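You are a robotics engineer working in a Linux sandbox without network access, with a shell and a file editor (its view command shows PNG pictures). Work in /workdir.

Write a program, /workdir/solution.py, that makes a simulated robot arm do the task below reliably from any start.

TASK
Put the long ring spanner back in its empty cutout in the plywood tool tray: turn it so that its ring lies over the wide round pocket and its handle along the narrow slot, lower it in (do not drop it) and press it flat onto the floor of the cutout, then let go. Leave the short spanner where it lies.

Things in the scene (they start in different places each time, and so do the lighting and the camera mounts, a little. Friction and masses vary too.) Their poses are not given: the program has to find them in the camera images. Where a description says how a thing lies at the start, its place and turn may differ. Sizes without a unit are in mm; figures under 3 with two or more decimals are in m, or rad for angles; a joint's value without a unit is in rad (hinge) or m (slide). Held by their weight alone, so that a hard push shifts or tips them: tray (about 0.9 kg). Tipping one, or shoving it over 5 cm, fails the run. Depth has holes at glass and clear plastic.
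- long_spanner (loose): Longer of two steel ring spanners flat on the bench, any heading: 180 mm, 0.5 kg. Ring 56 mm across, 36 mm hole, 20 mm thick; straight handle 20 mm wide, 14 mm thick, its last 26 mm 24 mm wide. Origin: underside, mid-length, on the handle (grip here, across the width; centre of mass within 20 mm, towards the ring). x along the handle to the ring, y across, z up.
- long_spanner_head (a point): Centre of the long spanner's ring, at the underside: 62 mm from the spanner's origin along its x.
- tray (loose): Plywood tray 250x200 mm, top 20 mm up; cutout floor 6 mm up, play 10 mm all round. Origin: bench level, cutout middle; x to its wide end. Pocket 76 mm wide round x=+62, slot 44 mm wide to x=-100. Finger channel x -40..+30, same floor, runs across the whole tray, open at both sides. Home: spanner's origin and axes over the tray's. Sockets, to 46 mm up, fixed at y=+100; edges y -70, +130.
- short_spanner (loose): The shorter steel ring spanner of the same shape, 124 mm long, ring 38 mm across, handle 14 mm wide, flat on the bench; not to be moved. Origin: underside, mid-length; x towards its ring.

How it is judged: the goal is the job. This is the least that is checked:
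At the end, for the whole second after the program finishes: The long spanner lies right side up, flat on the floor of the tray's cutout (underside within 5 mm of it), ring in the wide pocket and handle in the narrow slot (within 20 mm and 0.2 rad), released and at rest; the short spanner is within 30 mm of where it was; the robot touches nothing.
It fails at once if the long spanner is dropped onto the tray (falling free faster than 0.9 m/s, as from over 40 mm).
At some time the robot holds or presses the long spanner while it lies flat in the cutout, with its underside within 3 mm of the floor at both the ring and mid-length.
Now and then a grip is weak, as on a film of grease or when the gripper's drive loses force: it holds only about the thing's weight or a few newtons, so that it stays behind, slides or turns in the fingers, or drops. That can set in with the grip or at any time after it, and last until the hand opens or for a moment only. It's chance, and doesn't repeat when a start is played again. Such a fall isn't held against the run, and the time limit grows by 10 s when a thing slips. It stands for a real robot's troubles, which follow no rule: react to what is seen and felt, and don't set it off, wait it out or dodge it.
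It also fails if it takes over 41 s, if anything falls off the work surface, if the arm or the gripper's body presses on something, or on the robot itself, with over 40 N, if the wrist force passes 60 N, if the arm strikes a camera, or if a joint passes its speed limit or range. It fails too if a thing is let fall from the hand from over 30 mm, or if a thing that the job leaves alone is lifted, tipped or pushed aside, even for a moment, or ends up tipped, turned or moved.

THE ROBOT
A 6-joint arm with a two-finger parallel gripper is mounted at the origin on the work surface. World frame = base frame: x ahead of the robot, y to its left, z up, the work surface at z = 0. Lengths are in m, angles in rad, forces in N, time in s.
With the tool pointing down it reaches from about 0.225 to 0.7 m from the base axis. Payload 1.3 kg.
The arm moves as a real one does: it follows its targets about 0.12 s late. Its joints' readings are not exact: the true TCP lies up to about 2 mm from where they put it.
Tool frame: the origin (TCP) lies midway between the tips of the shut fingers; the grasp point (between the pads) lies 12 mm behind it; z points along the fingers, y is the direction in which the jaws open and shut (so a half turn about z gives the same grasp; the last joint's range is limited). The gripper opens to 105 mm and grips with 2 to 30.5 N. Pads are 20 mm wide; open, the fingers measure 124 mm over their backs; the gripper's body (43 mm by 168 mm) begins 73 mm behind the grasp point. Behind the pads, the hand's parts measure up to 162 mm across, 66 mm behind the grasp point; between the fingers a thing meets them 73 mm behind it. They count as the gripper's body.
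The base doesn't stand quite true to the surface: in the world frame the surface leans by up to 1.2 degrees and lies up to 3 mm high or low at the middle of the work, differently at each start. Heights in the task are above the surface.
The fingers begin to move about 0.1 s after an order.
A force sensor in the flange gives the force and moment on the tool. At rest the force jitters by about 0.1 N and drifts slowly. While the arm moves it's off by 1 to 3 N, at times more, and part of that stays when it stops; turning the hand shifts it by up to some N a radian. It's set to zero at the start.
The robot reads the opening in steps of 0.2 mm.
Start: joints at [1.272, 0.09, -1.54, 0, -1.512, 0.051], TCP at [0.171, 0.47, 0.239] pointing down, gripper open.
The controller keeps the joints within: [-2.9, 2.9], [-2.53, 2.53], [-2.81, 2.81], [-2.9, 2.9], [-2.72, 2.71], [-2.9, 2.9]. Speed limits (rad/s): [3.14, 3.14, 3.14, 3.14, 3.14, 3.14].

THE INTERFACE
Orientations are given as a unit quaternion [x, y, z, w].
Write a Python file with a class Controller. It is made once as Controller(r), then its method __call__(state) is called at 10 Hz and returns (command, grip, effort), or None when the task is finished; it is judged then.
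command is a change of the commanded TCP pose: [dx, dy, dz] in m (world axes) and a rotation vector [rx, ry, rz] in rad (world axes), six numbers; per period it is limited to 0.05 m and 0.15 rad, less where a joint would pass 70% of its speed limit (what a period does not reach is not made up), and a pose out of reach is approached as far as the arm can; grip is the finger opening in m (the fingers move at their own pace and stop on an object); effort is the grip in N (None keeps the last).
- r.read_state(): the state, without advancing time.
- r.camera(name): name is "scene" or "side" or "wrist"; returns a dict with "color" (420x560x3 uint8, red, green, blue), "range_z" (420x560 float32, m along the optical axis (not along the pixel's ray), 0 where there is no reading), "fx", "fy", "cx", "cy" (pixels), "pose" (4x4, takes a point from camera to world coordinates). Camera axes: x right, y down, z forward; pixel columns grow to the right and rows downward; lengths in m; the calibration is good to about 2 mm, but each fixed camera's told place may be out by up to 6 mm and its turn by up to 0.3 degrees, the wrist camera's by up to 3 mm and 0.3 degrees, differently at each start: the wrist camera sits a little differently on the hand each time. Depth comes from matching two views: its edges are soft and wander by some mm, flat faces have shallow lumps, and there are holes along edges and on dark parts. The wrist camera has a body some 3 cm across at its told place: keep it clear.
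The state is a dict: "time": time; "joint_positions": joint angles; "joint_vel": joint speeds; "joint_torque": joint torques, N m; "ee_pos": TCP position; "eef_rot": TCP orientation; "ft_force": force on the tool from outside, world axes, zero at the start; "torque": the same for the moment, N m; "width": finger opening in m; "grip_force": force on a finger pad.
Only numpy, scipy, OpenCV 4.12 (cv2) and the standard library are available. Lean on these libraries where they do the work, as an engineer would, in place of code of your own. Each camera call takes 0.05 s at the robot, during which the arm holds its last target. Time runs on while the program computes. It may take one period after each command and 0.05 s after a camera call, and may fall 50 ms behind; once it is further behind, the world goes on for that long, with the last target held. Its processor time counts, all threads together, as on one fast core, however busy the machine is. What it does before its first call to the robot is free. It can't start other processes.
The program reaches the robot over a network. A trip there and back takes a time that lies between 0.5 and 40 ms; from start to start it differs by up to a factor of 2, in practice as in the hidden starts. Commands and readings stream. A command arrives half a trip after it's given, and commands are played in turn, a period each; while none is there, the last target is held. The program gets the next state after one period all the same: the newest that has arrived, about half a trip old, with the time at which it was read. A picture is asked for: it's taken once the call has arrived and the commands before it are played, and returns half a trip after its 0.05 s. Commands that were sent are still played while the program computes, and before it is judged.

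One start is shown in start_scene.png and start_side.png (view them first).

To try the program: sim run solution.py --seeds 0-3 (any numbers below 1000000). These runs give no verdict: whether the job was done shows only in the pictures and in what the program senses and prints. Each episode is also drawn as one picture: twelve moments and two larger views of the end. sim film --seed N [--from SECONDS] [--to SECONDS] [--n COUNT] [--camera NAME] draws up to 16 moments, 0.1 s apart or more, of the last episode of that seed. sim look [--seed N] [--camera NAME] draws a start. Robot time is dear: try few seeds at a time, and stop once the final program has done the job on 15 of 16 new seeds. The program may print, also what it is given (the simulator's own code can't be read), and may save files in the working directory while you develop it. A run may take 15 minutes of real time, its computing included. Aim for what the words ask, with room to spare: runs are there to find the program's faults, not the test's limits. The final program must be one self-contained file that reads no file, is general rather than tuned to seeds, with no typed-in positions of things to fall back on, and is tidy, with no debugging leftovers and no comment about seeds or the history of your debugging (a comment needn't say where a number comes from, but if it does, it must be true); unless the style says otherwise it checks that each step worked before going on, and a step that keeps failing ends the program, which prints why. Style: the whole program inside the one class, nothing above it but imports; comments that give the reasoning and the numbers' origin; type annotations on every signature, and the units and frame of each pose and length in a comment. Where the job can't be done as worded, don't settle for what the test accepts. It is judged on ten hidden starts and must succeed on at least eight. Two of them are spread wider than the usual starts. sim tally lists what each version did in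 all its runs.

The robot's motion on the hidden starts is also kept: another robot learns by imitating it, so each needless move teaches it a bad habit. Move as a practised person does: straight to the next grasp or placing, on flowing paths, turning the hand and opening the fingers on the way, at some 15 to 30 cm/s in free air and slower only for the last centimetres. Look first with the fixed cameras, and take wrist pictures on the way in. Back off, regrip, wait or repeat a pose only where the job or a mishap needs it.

View /workdir/start_scene.png

View /workdir/start_side.png

```bash
cd /workdir; ls -la; sim --help; sim run --help; sim look --help; sim film --help; python3 -c "import matplotlib; print('mpl')"; nproc
```

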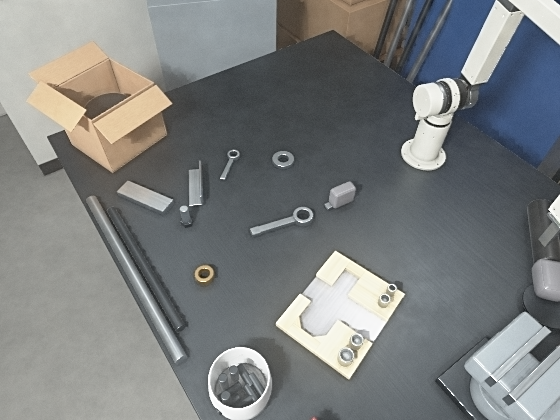

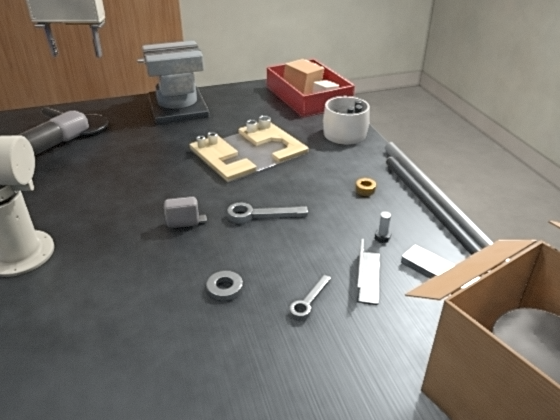

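```text
total 636
drwxr-xr-x  3 agent agent   4096 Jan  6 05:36 .
drwxr-xr-x 23 root  root    4096 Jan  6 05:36 ..
drwxr-xr-x  2 agent agent   4096 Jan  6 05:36 pics
-rw-r--r--  1 agent agent 332514 Jan  1  1970 start_scene.png
-rw-r--r--  1 agent agent 302073 Jan  1  1970 start_side.png
usage: sim [-h] {run,look,film,tally} ...

positional arguments:
  {run,look,film,tally}

options:
  -h, --help            show this help message and exit
usage: sim run [-h] [--seeds SEEDS] [--film] program

positional arguments:
  program

options:
  -h, --help     show this help message and exit
  --seeds SEEDS
  --film
usage: sim look [-h] [--seed SEED] [--camera CAMERA]

options:
  -h, --help       show this help message and exit
  --seed SEED
  --camera CAMERA
usage: sim film [-h] [--seed SEED] [--from START] [--to STOP] [--n N]
                [--camera CAMERA]

options:
  -h, --help       show this help message and exit
  --seed SEED
  --from START
  --to STOP
  --n N
  --camera CAMERA
4
Traceback (most recent call last):
  File "<string>", line 1, in <module>
    import matplotlib; print('mpl')
    ^^^^^^^^^^^^^^^^^
ModuleNotFoundError: No module named 'matplotlib'
```

```bash
cd /workdir; mkdir -p data; cat > cap.py <<'E'
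import numpy as np, pickle, time, os
class Controller:
    def __init__(self, r):
        self.r=r
        d={n:r.camera(n) for n in ('scene','side','wrist')}
        d['state']=r.read_state()
        k=len(os.listdir('data'))
        pickle.dump(d,open(f'data/cap_{time.time():.3f}_{os.getpid()}.pkl','wb'))
        print(d['state'])
        for n in ('scene','side','wrist'): print(n,d[n]['fx'],d[n]['fy'],d[n]['cx'],d[n]['cy'],d[n]['pose'].round(3))
    def __call__(self,s): return None
E
sim run cap.py --seeds 0-7; ls data pics; python3 -c "import cv2,scipy;print(cv2.__version__,scipy.__version__)"
```

```text
seed 0: ran (1.47 s)
  peaks (forces smoothed over 0.04 s; joint_speed as a share of its limit): {'wrist_N': 0.02, 'joint_speed': 0.0}
  printed:
    {'time': 0.1667, 'joint_positions': array([ 1.27150170e+00,  9.09390769e-02, -1.54188136e+00,  1.26404251e-04,
           -1.51148908e+00,  5.05050775e-02]), 'joint_vel': array([ 0.00091504,  0.0010744 ,  0.00052504, -0.00503708, -0.00279541,
           -0.00012642]), 'joint_torque': array([-2.87355311e-02, -9.34493887e+00,  8.22101042e+00, -3.42849694e-01,
           -2.13869484e-02,  1.07647551e-03]), 'ee_pos': array([0.17111234, 0.4690966 , 0.23720342]), 'eef_rot': array([ 8.19363888e-01,  5.73272160e-01, -1.11104163e-03,  7.84153980e-04]), 'ft_force': array([0.14355473, 0.03966331, 0.07336949]), 'torque': array([ 9.12536098e-05, -6.65715115e-03,  1.14243669e-02]), 'grip_force': 0.0, 'width': 0.10509399999999999}
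    scene 432.0717161320328 432.0717161320328 280.604786727765 208.47576713812003 [[-0.828  0.438 -0.349  0.952]
     [ 0.56   0.663 -0.496  0.546]
     [ 0.015 -0.607 -0.795  0.989]
     [ 0.     0.     0.     1.   ]]
    side 524.2051953578989 524.2051953578989 278.1289491913765 208.29036964076445 [[ 0.959 -0.156  0.238  0.277]
     [-0.284 -0.536  0.795 -0.975]
     [ 0.003 -0.83  -0.558  0.674]
     [ 0.     0.     0.     1.   ]]
    wrist 402.2843319544326 402.2843319544326 278.5639068391152 208.65544333583793 [[ 0.939 -0.326 -0.108  0.207]
     [-0.343 -0.891 -0.298  0.547]
     [ 0.     0.317 -0.949  0.381]
     [ 0.     0.     0.     1.   ]]
seed 1: ran (1.47 s)
  peaks (forces smoothed over 0.04 s; joint_speed as a share of its limit): {'wrist_N': 0.02, 'joint_speed': 0.0}
  printed:
    {'time': 0.1667, 'joint_positions': array([ 1.27152221e+00,  9.09489097e-02, -1.54188228e+00,  1.24638073e-04,
           -1.51149801e+00,  5.04987965e-02]), 'joint_vel': array([ 0.00247852, -0.00095355,  0.00014189, -0.00169221,  0.00170727,
           -0.00349299]), 'joint_torque': array([-1.56180626e-01, -9.17715702e+00,  8.25184861e+00, -3.47894607e-01,
            3.55281106e-03, -2.00711144e-03]), 'ee_pos': array([0.17110241, 0.46909739, 0.23719816]), 'eef_rot': array([ 8.19356167e-01,  5.73283172e-01, -1.11826479e-03,  7.90900533e-04]), 'ft_force': array([-0.02298709,  0.2233561 , -0.02148798]), 'torque': array([ 0.00888816,  0.00253255, -0.000506  ]), 'grip_force': 0.0, 'width': 0.10509399999999999}
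    scene 432.0717161320328 432.0717161320328 280.604786727765 208.47576713812003 [[-0.813  0.446 -0.373  0.969]
     [ 0.582  0.643 -0.498  0.536]
     [ 0.018 -0.622 -0.783  0.933]
     [ 0.     0.     0.     1.   ]]
    side 524.2051953578989 524.2051953578989 278.1289491913765 208.29036964076445 [[ 0.952 -0.207  0.225  0.288]
     [-0.303 -0.546  0.781 -0.952]
     [-0.039 -0.812 -0.583  0.701]
     [ 0.     0.     0.     1.   ]]
    wrist 402.2843319544326 402.2843319544326 278.5639068391152 208.65544333583793 [[ 0.939 -0.326 -0.108  0.207]
     [-0.343 -0.891 -0.298  0.547]
     [ 0.     0.317 -0.949  0.381]
     [ 0.     0.     0.     1.   ]]
seed 2: ran (1.46 s)
  peaks (forces smoothed over 0.04 s; joint_speed as a share of its limit): {'wrist_N': 0.02, 'joint_speed': 0.0}
  printed:
    {'time': 0.1583, 'joint_positions': array([ 1.27150747e+00,  9.09668576e-02, -1.54188667e+00,  1.11875352e-04,
           -1.51150128e+00,  5.05082678e-02]), 'joint_vel': array([-0.00145943,  0.00107019,  0.00118887,  0.00082206, -0.00289001,
            0.00135296]), 'joint_torque': array([ 3.06794232e-03, -9.37839585e+00,  8.21616526e+00, -3.29004677e-01,
           -2.41373214e-02,  7.47248802e-03]), 'ee_pos': array([0.17111219, 0.46909186, 0.2371876 ]), 'eef_rot': array([ 8.19362873e-01,  5.73273558e-01, -1.12446112e-03,  8.03784222e-04]), 'ft_force': array([-0.20722969,  0.12104282,  0.06794291]), 'torque': array([ 0.00914214, -0.00136421, -0.0004117 ]), 'grip_force': 0.0, 'width': 0.10509399999999999}
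    scene 432.0717161320328 432.0717161320328 280.604786727765 208.47576713812003 [[-0.819  0.458 -0.347  0.967]
     [ 0.574  0.642 -0.508  0.549]
     [-0.01  -0.615 -0.788  0.975]
     [ 0.     0.     0.     1.   ]]
    side 524.2051953578989 524.2051953578989 278.1289491913765 208.29036964076445 [[ 0.953 -0.168  0.251  0.271]
     [-0.302 -0.559  0.773 -0.959]
     [ 0.01  -0.812 -0.583  0.703]
     [ 0.     0.     0.     1.   ]]
    wrist 402.2843319544326 402.2843319544326 278.5639068391152 208.65544333583793 [[ 0.939 -0.326 -0.108  0.207]
     [-0.343 -0.891 -0.297  0.547]
     [ 0.     0.317 -0.949  0.381]
     [ 0.     0.     0.     1.   ]]
seed 3: ran (1.47 s)
  peaks (forces smoothed over 0.04 s; joint_speed as a share of its limit): {'wrist_N': 0.02, 'joint_speed': 0.0}
  printed:
    {'time': 0.1667, 'joint_positions': array([ 1.27151399e+00,  9.09431633e-02, -1.53973593e+00,  1.16051930e-04,
           -1.51148975e+00,  5.04913471e-02]), 'joint_vel': array([ 0.00212697,  0.00039115, -0.00041606, -0.00114148,  0.00143225,
           -0.00093257]), 'joint_torque': array([ 1.69522839e-01, -9.35198806e+00,  1.01508997e+01, -3.01863571e-01,
           -1.39514626e-02, -2.10805268e-03]), 'ee_pos': array([0.17130738, 0.46973953, 0.23820834]), 'eef_rot': array([ 8.19356938e-01,  5.73283631e-01, -2.62974194e-04,  1.31140336e-04]), 'ft_force': array([-0.1397579 , -0.03772174, -0.05644333]), 'torque': array([-0.00218071, -0.00740581, -0.00016801]), 'grip_force': 0.0, 'width': 0.10509399999999999}
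    scene 432.0717161320328 432.0717161320328 280.604786727765 208.47576713812003 [[-0.82   0.464 -0.335  0.95 ]
     [ 0.572  0.645 -0.506  0.542]
     [-0.019 -0.607 -0.795  0.976]
     [ 0.     0.     0.     1.   ]]
    side 524.2051953578989 524.2051953578989 278.1289491913765 208.29036964076445 [[ 0.954 -0.146  0.261  0.243]
     [-0.298 -0.543  0.785 -0.947]
     [ 0.027 -0.827 -0.562  0.669]
     [ 0.     0.     0.     1.   ]]
    wrist 402.2843319544326 402.2843319544326 278.5639068391152 208.65544333583793 [[ 0.939 -0.326 -0.108  0.207]
     [-0.343 -0.892 -0.296  0.548]
     [ 0.     0.315 -0.949  0.383]
     [ 0.     0.     0.     1.   ]]
seed 4: ran (1.47 s)
  peaks (forces smoothed over 0.04 s; joint_speed as a share of its limit): {'wrist_N': 0.02, 'joint_speed': 0.0}
  printed:
    {'time': 0.1667, 'joint_positions': array([ 1.27151394e+00,  9.09416654e-02, -1.54189154e+00,  1.29951656e-04,
           -1.51149719e+00,  5.05024575e-02]), 'joint_vel': array([ 0.00174714, -0.00097993, -0.00057492,  0.00394675,  0.00210412,
           -0.00212976]), 'joint_torque': array([-1.04043119e-01, -9.16566384e+00,  8.24918267e+00, -3.51056098e-01,
            2.22188202e-03,  7.05234941e-03]), 'ee_pos': array([0.17110403, 0.46909376, 0.23719724]), 'eef_rot': array([ 8.19359679e-01,  5.73278151e-01, -1.12036402e-03,  7.89169649e-04]), 'ft_force': array([-0.01910464,  0.03989545, -0.06994505]), 'torque': array([ 0.00156648, -0.00918258,  0.00690659]), 'grip_force': 0.0, 'width': 0.10509399999999999}
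    scene 432.0717161320328 432.0717161320328 280.604786727765 208.47576713812003 [[-0.806  0.454 -0.38   0.979]
     [ 0.592  0.622 -0.512  0.576]
     [ 0.003 -0.638 -0.77   0.962]
     [ 0.     0.     0.     1.   ]]
    side 524.2051953578989 524.2051953578989 278.1289491913765 208.29036964076445 [[ 0.97  -0.151  0.192  0.301]
     [-0.244 -0.565  0.788 -0.978]
     [-0.01  -0.811 -0.585  0.719]
     [ 0.     0.     0.     1.   ]]
    wrist 402.2843319544326 402.2843319544326 278.5639068391152 208.65544333583793 [[ 0.939 -0.326 -0.108  0.207]
     [-0.343 -0.891 -0.298  0.547]
     [ 0.     0.317 -0.949  0.381]
     [ 0.     0.     0.     1.   ]]
seed 5: ran (1.46 s)
  peaks (forces smoothed over 0.04 s; joint_speed as a share of its limit): {'wrist_N': 0.02, 'joint_speed': 0.0}
  printed:
    {'time': 0.1583, 'joint_positions': array([ 1.27149935e+00,  9.09603953e-02, -1.54187878e+00,  1.16063145e-04,
           -1.51149622e+00,  5.05011432e-02]), 'joint_vel': array([ 0.00104335,  0.00114102,  0.00120535,  0.00219867, -0.00312621,
            0.00061965]), 'joint_torque': array([-3.87485914e-02, -9.39484983e+00,  8.21314590e+00, -3.37468085e-01,
           -2.30776296e-02, -4.50329018e-03]), 'ee_pos': array([0.17111599, 0.46909446, 0.23719437]), 'eef_rot': array([ 8.19363242e-01,  5.73273053e-01, -1.11809221e-03,  7.96169999e-04]), 'ft_force': array([-0.14872361,  0.09851588, -0.06960576]), 'torque': array([-0.00225335, -0.01198053, -0.00329632]), 'grip_force': 0.0, 'width': 0.10509399999999999}
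    scene 432.0717161320328 432.0717161320328 280.604786727765 208.47576713812003 [[-0.845  0.411 -0.342  0.958]
     [ 0.534  0.679 -0.503  0.528]
     [ 0.025 -0.608 -0.794  0.974]
     [ 0.     0.     0.     1.   ]]
    side 524.2051953578989 524.2051953578989 278.1289491913765 208.29036964076445 [[ 0.95  -0.193  0.244  0.26 ]
     [-0.31  -0.517  0.798 -0.968]
     [-0.027 -0.834 -0.551  0.685]
     [ 0.     0.     0.     1.   ]]
    wrist 402.2843319544326 402.2843319544326 278.5639068391152 208.65544333583793 [[ 0.939 -0.326 -0.108  0.207]
     [-0.343 -0.891 -0.297  0.547]
     [ 0.     0.317 -0.949  0.381]
     [ 0.     0.     0.     1.   ]]
seed 6: ran (1.47 s)
  peaks (forces smoothed over 0.04 s; joint_speed as a share of its limit): {'wrist_N': 0.02, 'joint_speed': 0.0}
  printed:
    {'time': 0.1667, 'joint_positions': array([ 1.27152258e+00,  9.09452934e-02, -1.54188862e+00,  1.24504370e-04,
           -1.51149692e+00,  5.05064436e-02]), 'joint_vel': array([-0.00045559,  0.00075423,  0.0021763 , -0.00156251, -0.00018008,
           -0.00071535]), 'joint_torque': array([-1.40006690e-01, -9.22688095e+00,  8.24081437e+00, -3.46084904e-01,
           -3.40750697e-03, -1.24406573e-03]), 'ee_pos': array([0.17110176, 0.46909579, 0.23719699]), 'eef_rot': array([ 8.19358252e-01,  5.73280190e-01, -1.11886287e-03,  7.91457160e-04]), 'ft_force': array([0.04482285, 0.1590099 , 0.06744741]), 'torque': array([-0.00788144, -0.01741951,  0.00997173]), 'grip_force': 0.0, 'width': 0.10509399999999999}
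    scene 432.0717161320328 432.0717161320328 280.604786727765 208.47576713812003 [[-0.822  0.443 -0.359  0.967]
     [ 0.57   0.653 -0.499  0.547]
     [ 0.014 -0.615 -0.789  0.97 ]
     [ 0.     0.     0.     1.   ]]
    side 524.2051953578989 524.2051953578989 278.1289491913765 208.29036964076445 [[ 0.966 -0.136  0.219  0.287]
     [-0.258 -0.547  0.796 -0.969]
     [ 0.012 -0.826 -0.564  0.697]
     [ 0.     0.     0.     1.   ]]
    wrist 402.2843319544326 402.2843319544326 278.5639068391152 208.65544333583793 [[ 0.939 -0.326 -0.108  0.207]
     [-0.343 -0.891 -0.298  0.547]
     [ 0.     0.317 -0.949  0.381]
     [ 0.     0.     0.     1.   ]]
seed 7: ran (1.47 s)
  peaks (forces smoothed over 0.04 s; joint_speed as a share of its limit): {'wrist_N': 0.01, 'joint_speed': 0.0}
  printed:
    {'time': 0.1667, 'joint_positions': array([ 1.27149348e+00,  9.09618185e-02, -1.53973697e+00,  1.10825934e-04,
           -1.51149840e+00,  5.04990829e-02]), 'joint_vel': array([-0.00119918,  0.00063763, -0.0025511 , -0.00030218,  0.00173462,
            0.00335734]), 'joint_torque': array([ 5.69417388e-02, -9.42352489e+00,  1.01442628e+01, -3.30714604e-01,
           -2.58127244e-02, -1.51637510e-03]), 'ee_pos': array([0.1713177 , 0.4697332 , 0.23819872]), 'eef_rot': array([ 8.19364941e-01,  5.73272185e-01, -2.72560120e-04,  1.41897336e-04]), 'ft_force': array([-0.08028514, -0.07210793, -0.03714952]), 'torque': array([0.00787268, 0.00834391, 0.01273516]), 'grip_force': 0.0, 'width': 0.10509399999999999}
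    scene 432.0717161320328 432.0717161320328 280.604786727765 208.47576713812003 [[-0.822  0.458 -0.339  0.937]
     [ 0.569  0.647 -0.507  0.524]
     [-0.013 -0.61  -0.792  0.955]
     [ 0.     0.     0.     1.   ]]
    side 524.2051953578989 524.2051953578989 278.1289491913765 208.29036964076445 [[ 0.956 -0.182  0.232  0.252]
     [-0.294 -0.533  0.793 -0.983]
     [-0.02  -0.826 -0.563  0.685]
     [ 0.     0.     0.     1.   ]]
    wrist 402.2843319544326 402.2843319544326 278.5639068391152 208.65544333583793 [[ 0.939 -0.326 -0.108  0.207]
     [-0.343 -0.892 -0.296  0.548]
     [ 0.     0.315 -0.949  0.383]
     [ 0.     0.     0.     1.   ]]
8 run
data:
cap_1799213824.973_869.pkl
cap_1799213824.983_866.pkl
cap_1799213825.386_871.pkl
cap_1799213825.455_867.pkl
cap_1799213828.746_1362.pkl
cap_1799213829.538_1365.pkl
cap_1799213829.586_1368.pkl
cap_1799213829.704_1371.pkl

pics:
4.12.0 1.16.1
```

```bash
cd /workdir; cat > v.py <<'E'
import pickle,glob,numpy as np,cv2
F=sorted(glob.glob('data/cap*.pkl'))
D=[pickle.load(open(f,'rb')) for f in F]
def cloud(c):
    z=c['range_z'];v,u=np.indices(z.shape)
    P=np.stack([(u-c['cx'])/c['fx']*z,(v-c['cy'])/c['fy']*z,z],-1)
    return P@c['pose'][:3,:3].T+c['pose'][:3,3],z>0
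if __name__=='__main__':
  for n in('scene','side'):
    cv2.imwrite(f'm_{n}.png',np.vstack([np.hstack([d[n]['color'][...,::-1] for d in D[i:i+3]+[D[0]]*(3-len(D[i:i+3]))]) for i in (0,3,6)]))
  rows=[]
  for n in('scene','side','wrist'):
    P,ok=cloud(D[0][n]);h=cv2.applyColorMap(np.clip((P[...,2]+.015)/.06*255,0,255).astype('u1'),cv2.COLORMAP_TURBO);h[~ok]=0
    rows.append(np.hstack([D[0][n]['color'][...,::-1],h]))
  cv2.imwrite('m_d.png',cv2.resize(np.vstack(rows),None,fx=1.5,fy=1.5,interpolation=cv2.INTER_NEAREST))
E
python3 v.py
```

View /workdir/m_scene.png

View /workdir/m_side.png

View /workdir/m_d.png

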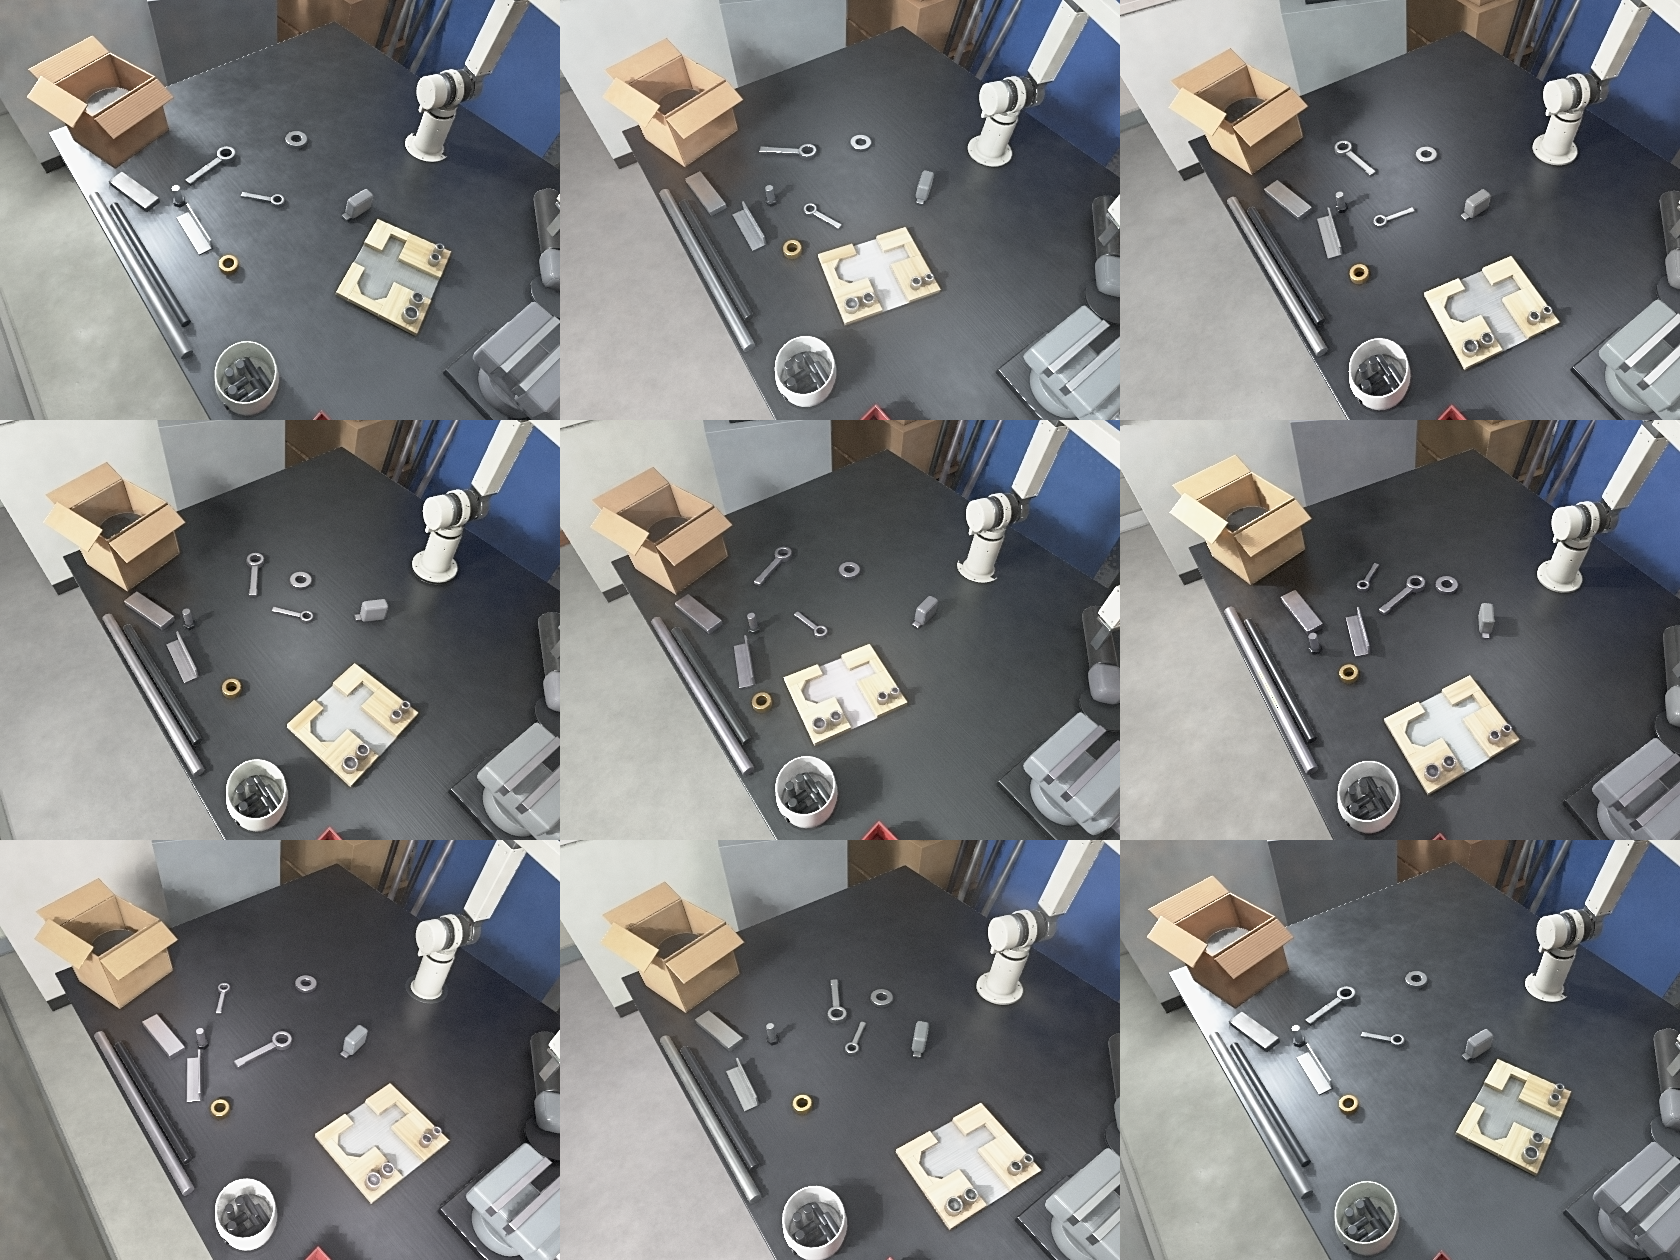

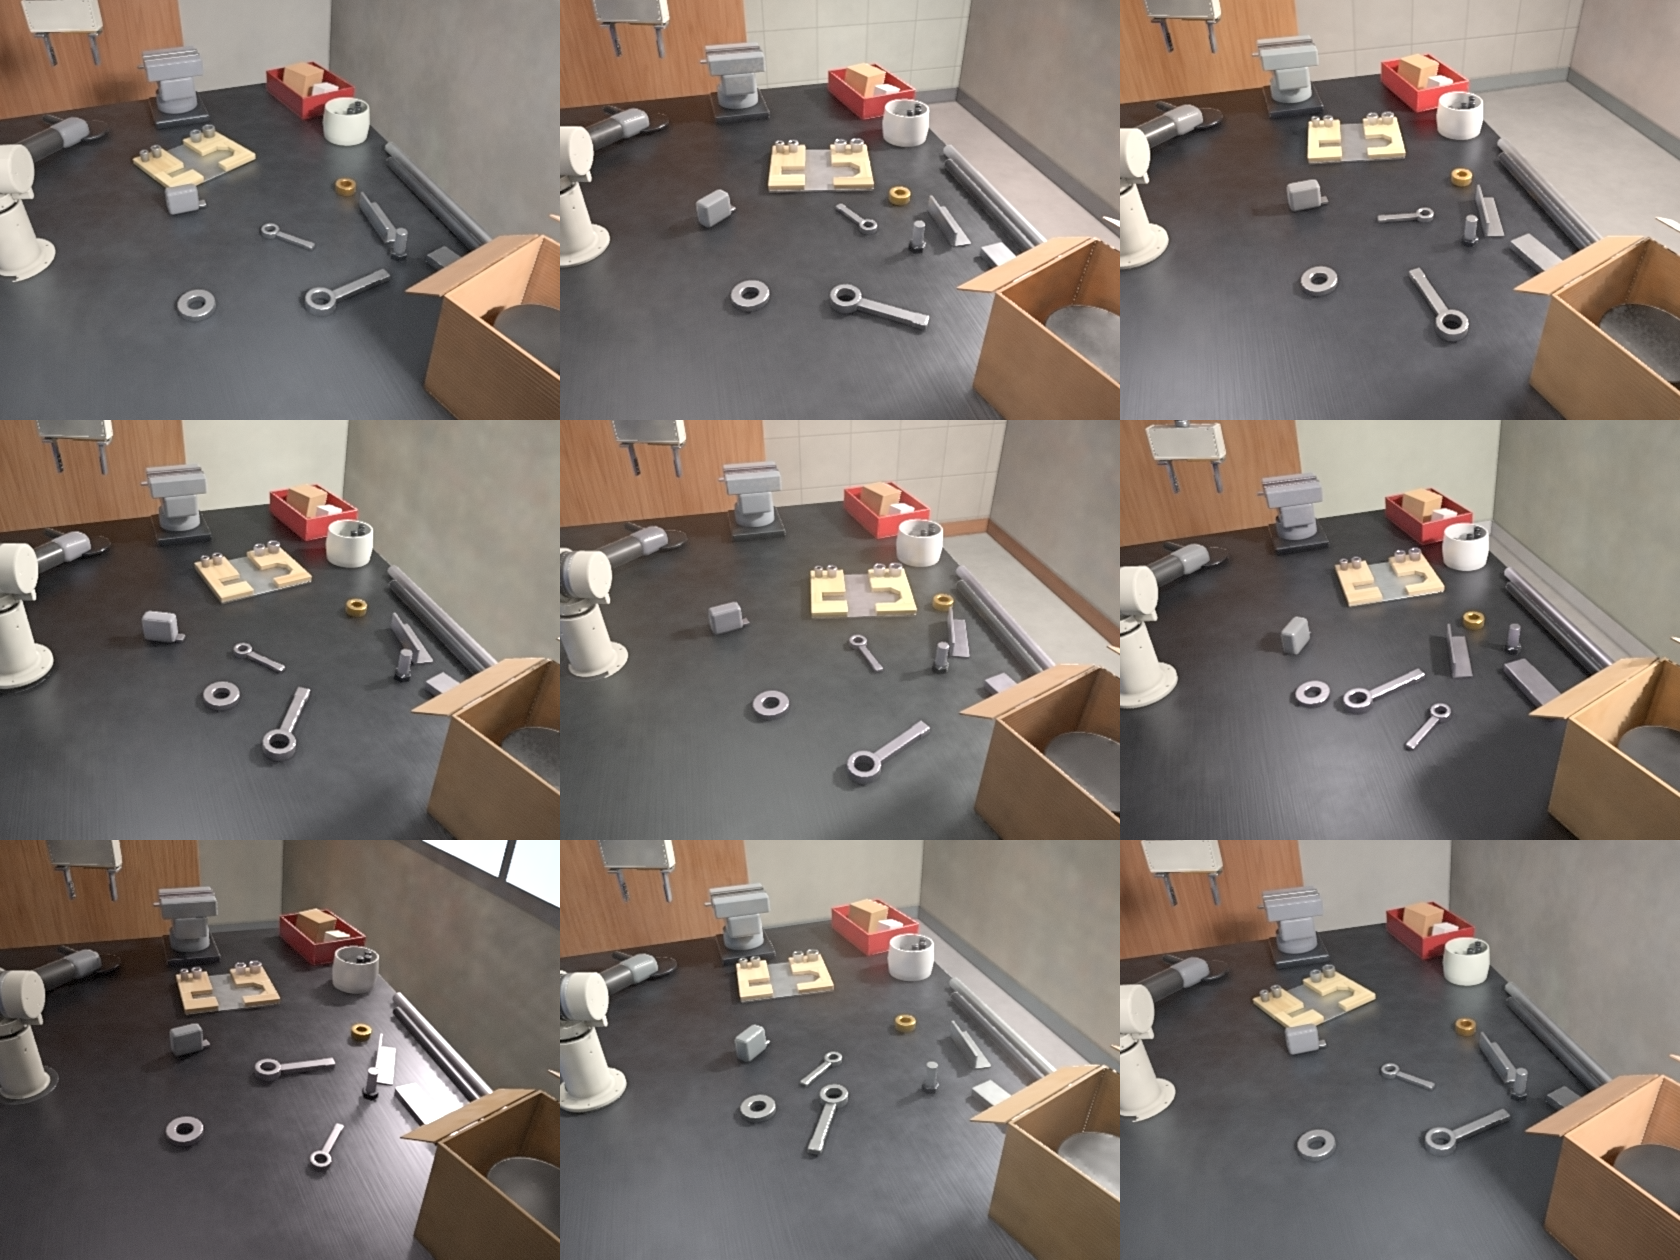

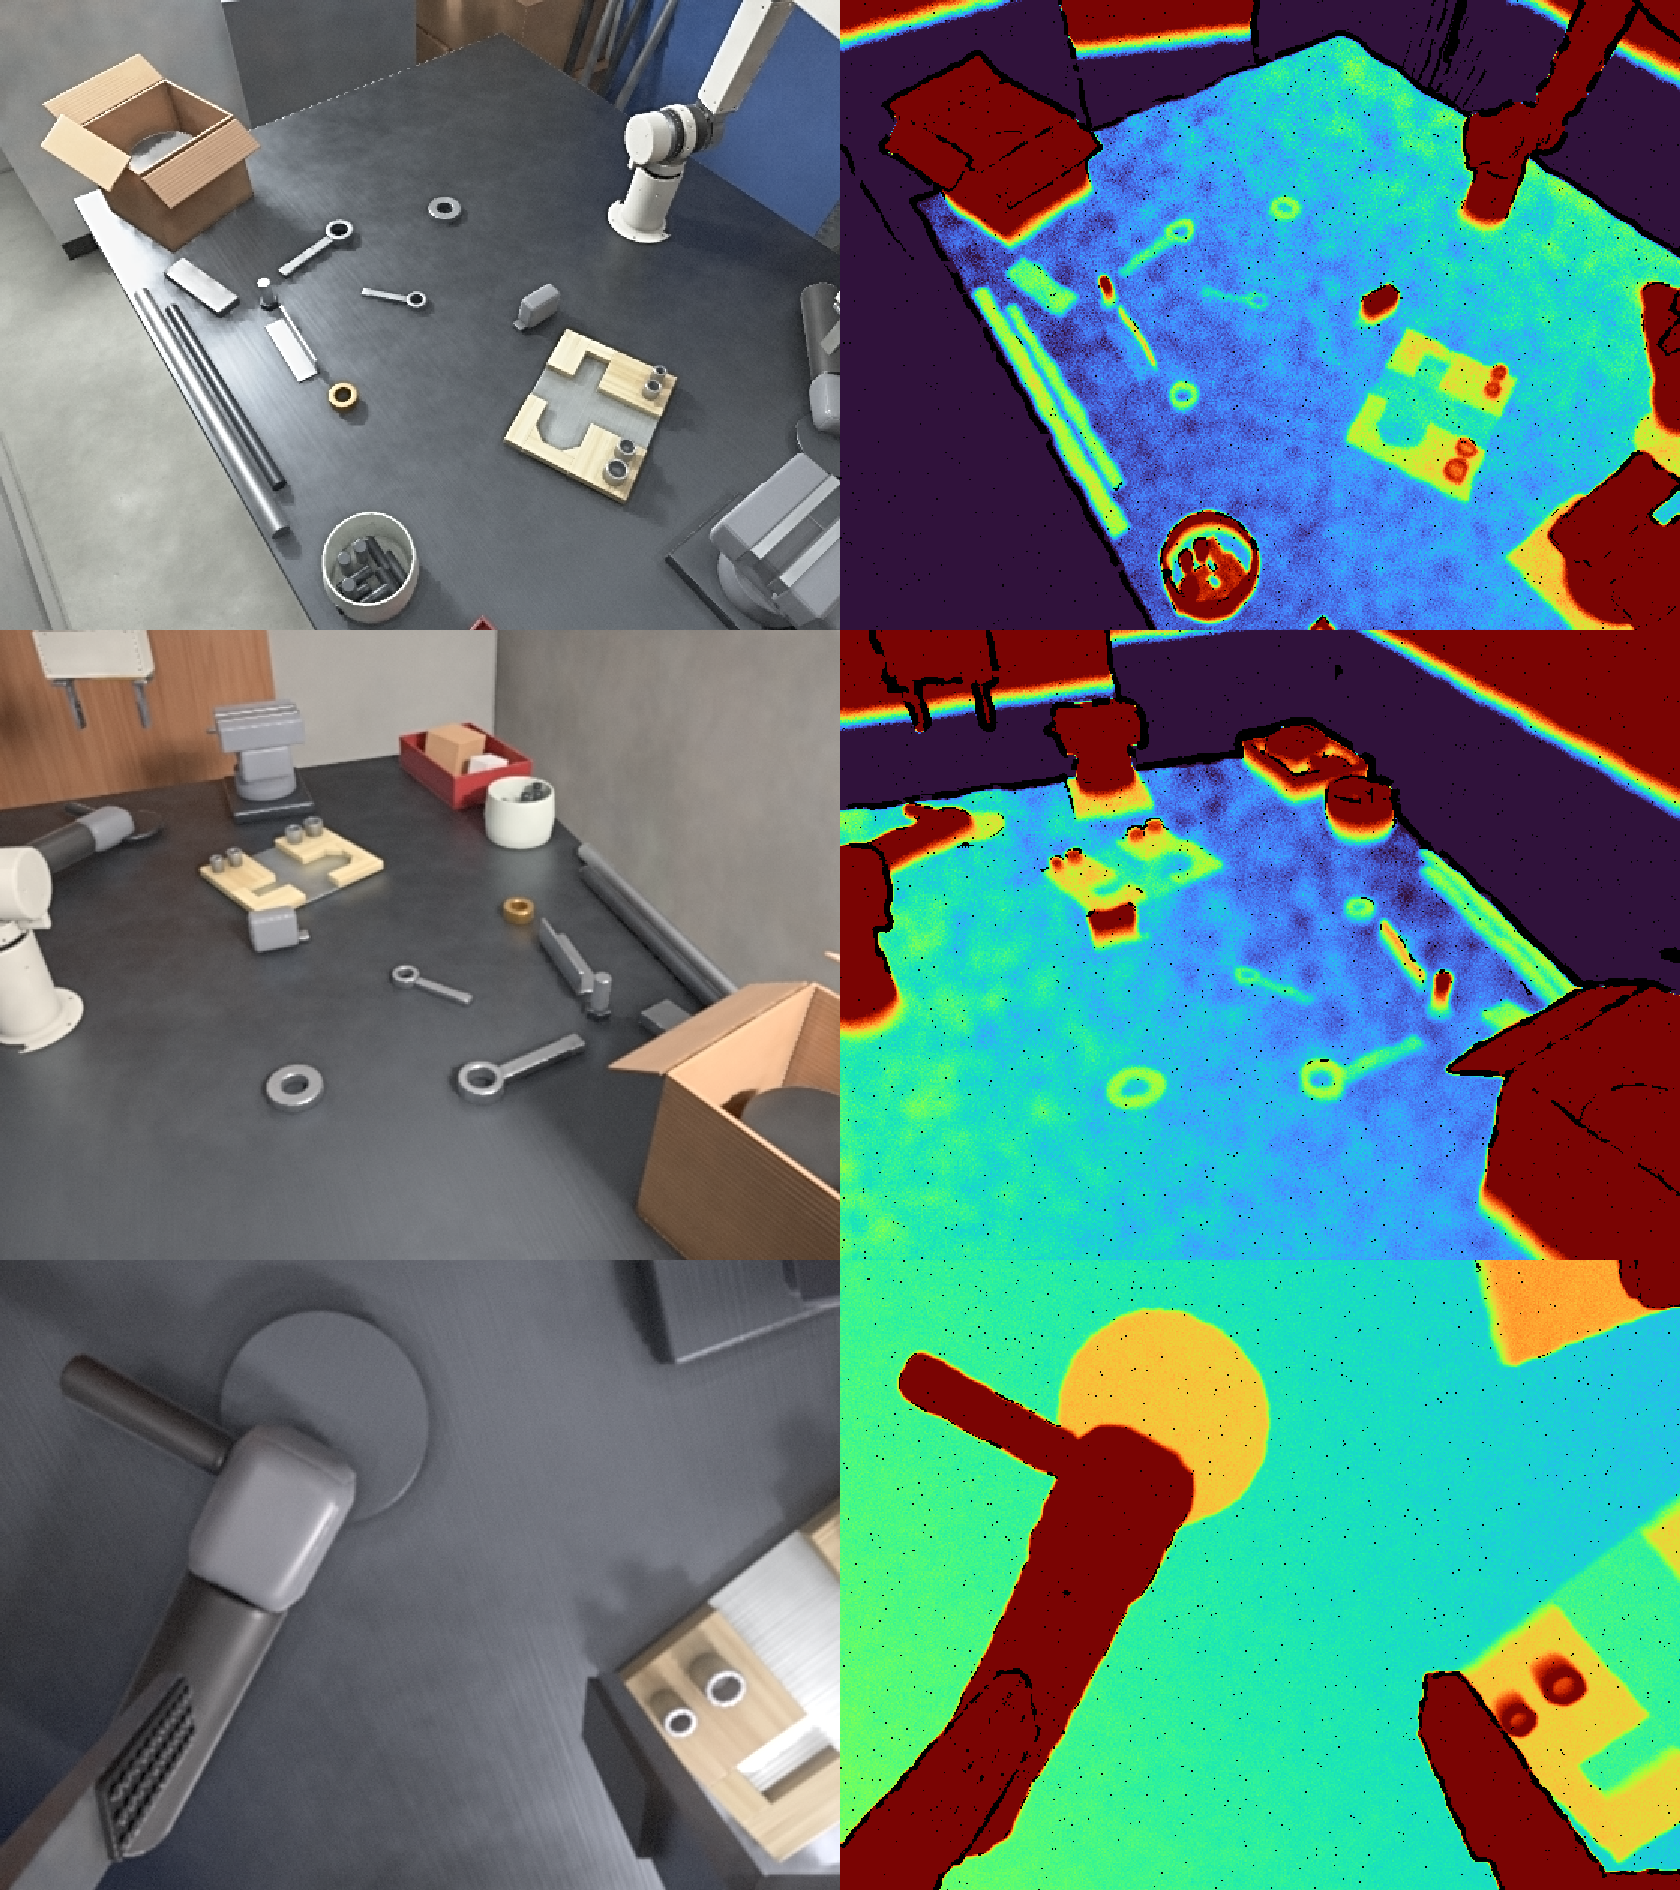

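```bash
cd /workdir; cat > v2.py <<'E'
from v import *
def plane(P):
    P=P[(np.hypot(P[:,0],P[:,1])<.8)&(P[:,0]>0.05)&(abs(P[:,2])<.03)][::5]
    A=np.c_[P[:,:2],np.ones(len(P))];k=np.ones(len(P),bool)
    for t in(.012,.007,.004,.004):
        c=np.linalg.lstsq(A[k],P[k,2],rcond=None)[0];k=abs(A@c-P[:,2])<t
    return c
out=[]
for d in D:
    S=0;N=0
    for n in('scene','side'):
        P,ok=cloud(d[n]);P=P[ok];c=plane(P);print(n,c.round(4),round(c@[.45,0,1],4),end=' ')
        h=P[:,2]-P[:,:2]@c[:2]-c[2]
        i=((P[:,0]-.1)/.003).astype(int);j=((P[:,1]+.75)/.003).astype(int);k=(i>=0)&(i<280)&(j>=0)&(j<500)
        S=S+np.bincount(i[k]*500+j[k],h[k],280*500);N=N+np.bincount(i[k]*500+j[k],None,280*500)
    print()
    S=cv2.GaussianBlur(S.reshape(280,500),(0,0),.7);N=cv2.GaussianBlur(N.reshape(280,500).astype(float),(0,0),.7)
    H=S/np.maximum(N,1e-6);im=cv2.applyColorMap(np.clip((H+.005)/.065*255,0,255).astype('u1'),cv2.COLORMAP_TURBO);im[N<.02]=0
    out.append(im)
cv2.imwrite('m_t.png',cv2.resize(np.vstack([np.hstack(out[i:i+2]) for i in(0,2,4,6)]),None,fx=1.6,fy=1.6))
E
python3 v2.py
```

View /workdir/m_t.png

```text
scene [-0.0159  0.0021  0.0048] -0.0024 side [-0.02   -0.002   0.0077] -0.0013 
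scene [-0.0044  0.0146  0.0083] 0.0064 side [-0.0044  0.0138  0.0024] 0.0004 
scene [ 0.004   0.0196 -0.0068] -0.005 side [ 0.0086  0.016  -0.0056] -0.0017 
scene [ 0.021   0.0042 -0.0181] -0.0087 side [ 0.0205  0.0011 -0.0165] -0.0072 
scene [-0.0136 -0.0022  0.0178] 0.0117 side [-0.0135 -0.0005  0.0077] 0.0016 
scene [-0.0018  0.0154  0.0048] 0.004 side [0.0004 0.0205 0.0056] 0.0057 
scene [-0.0121  0.0039  0.0086] 0.0032 side [-0.0111  0.0031  0.0122] 0.0072 
scene [ 0.0063  0.0173 -0.0023] 0.0005 side [ 0.0094  0.0165 -0.0021] 0.0022
```

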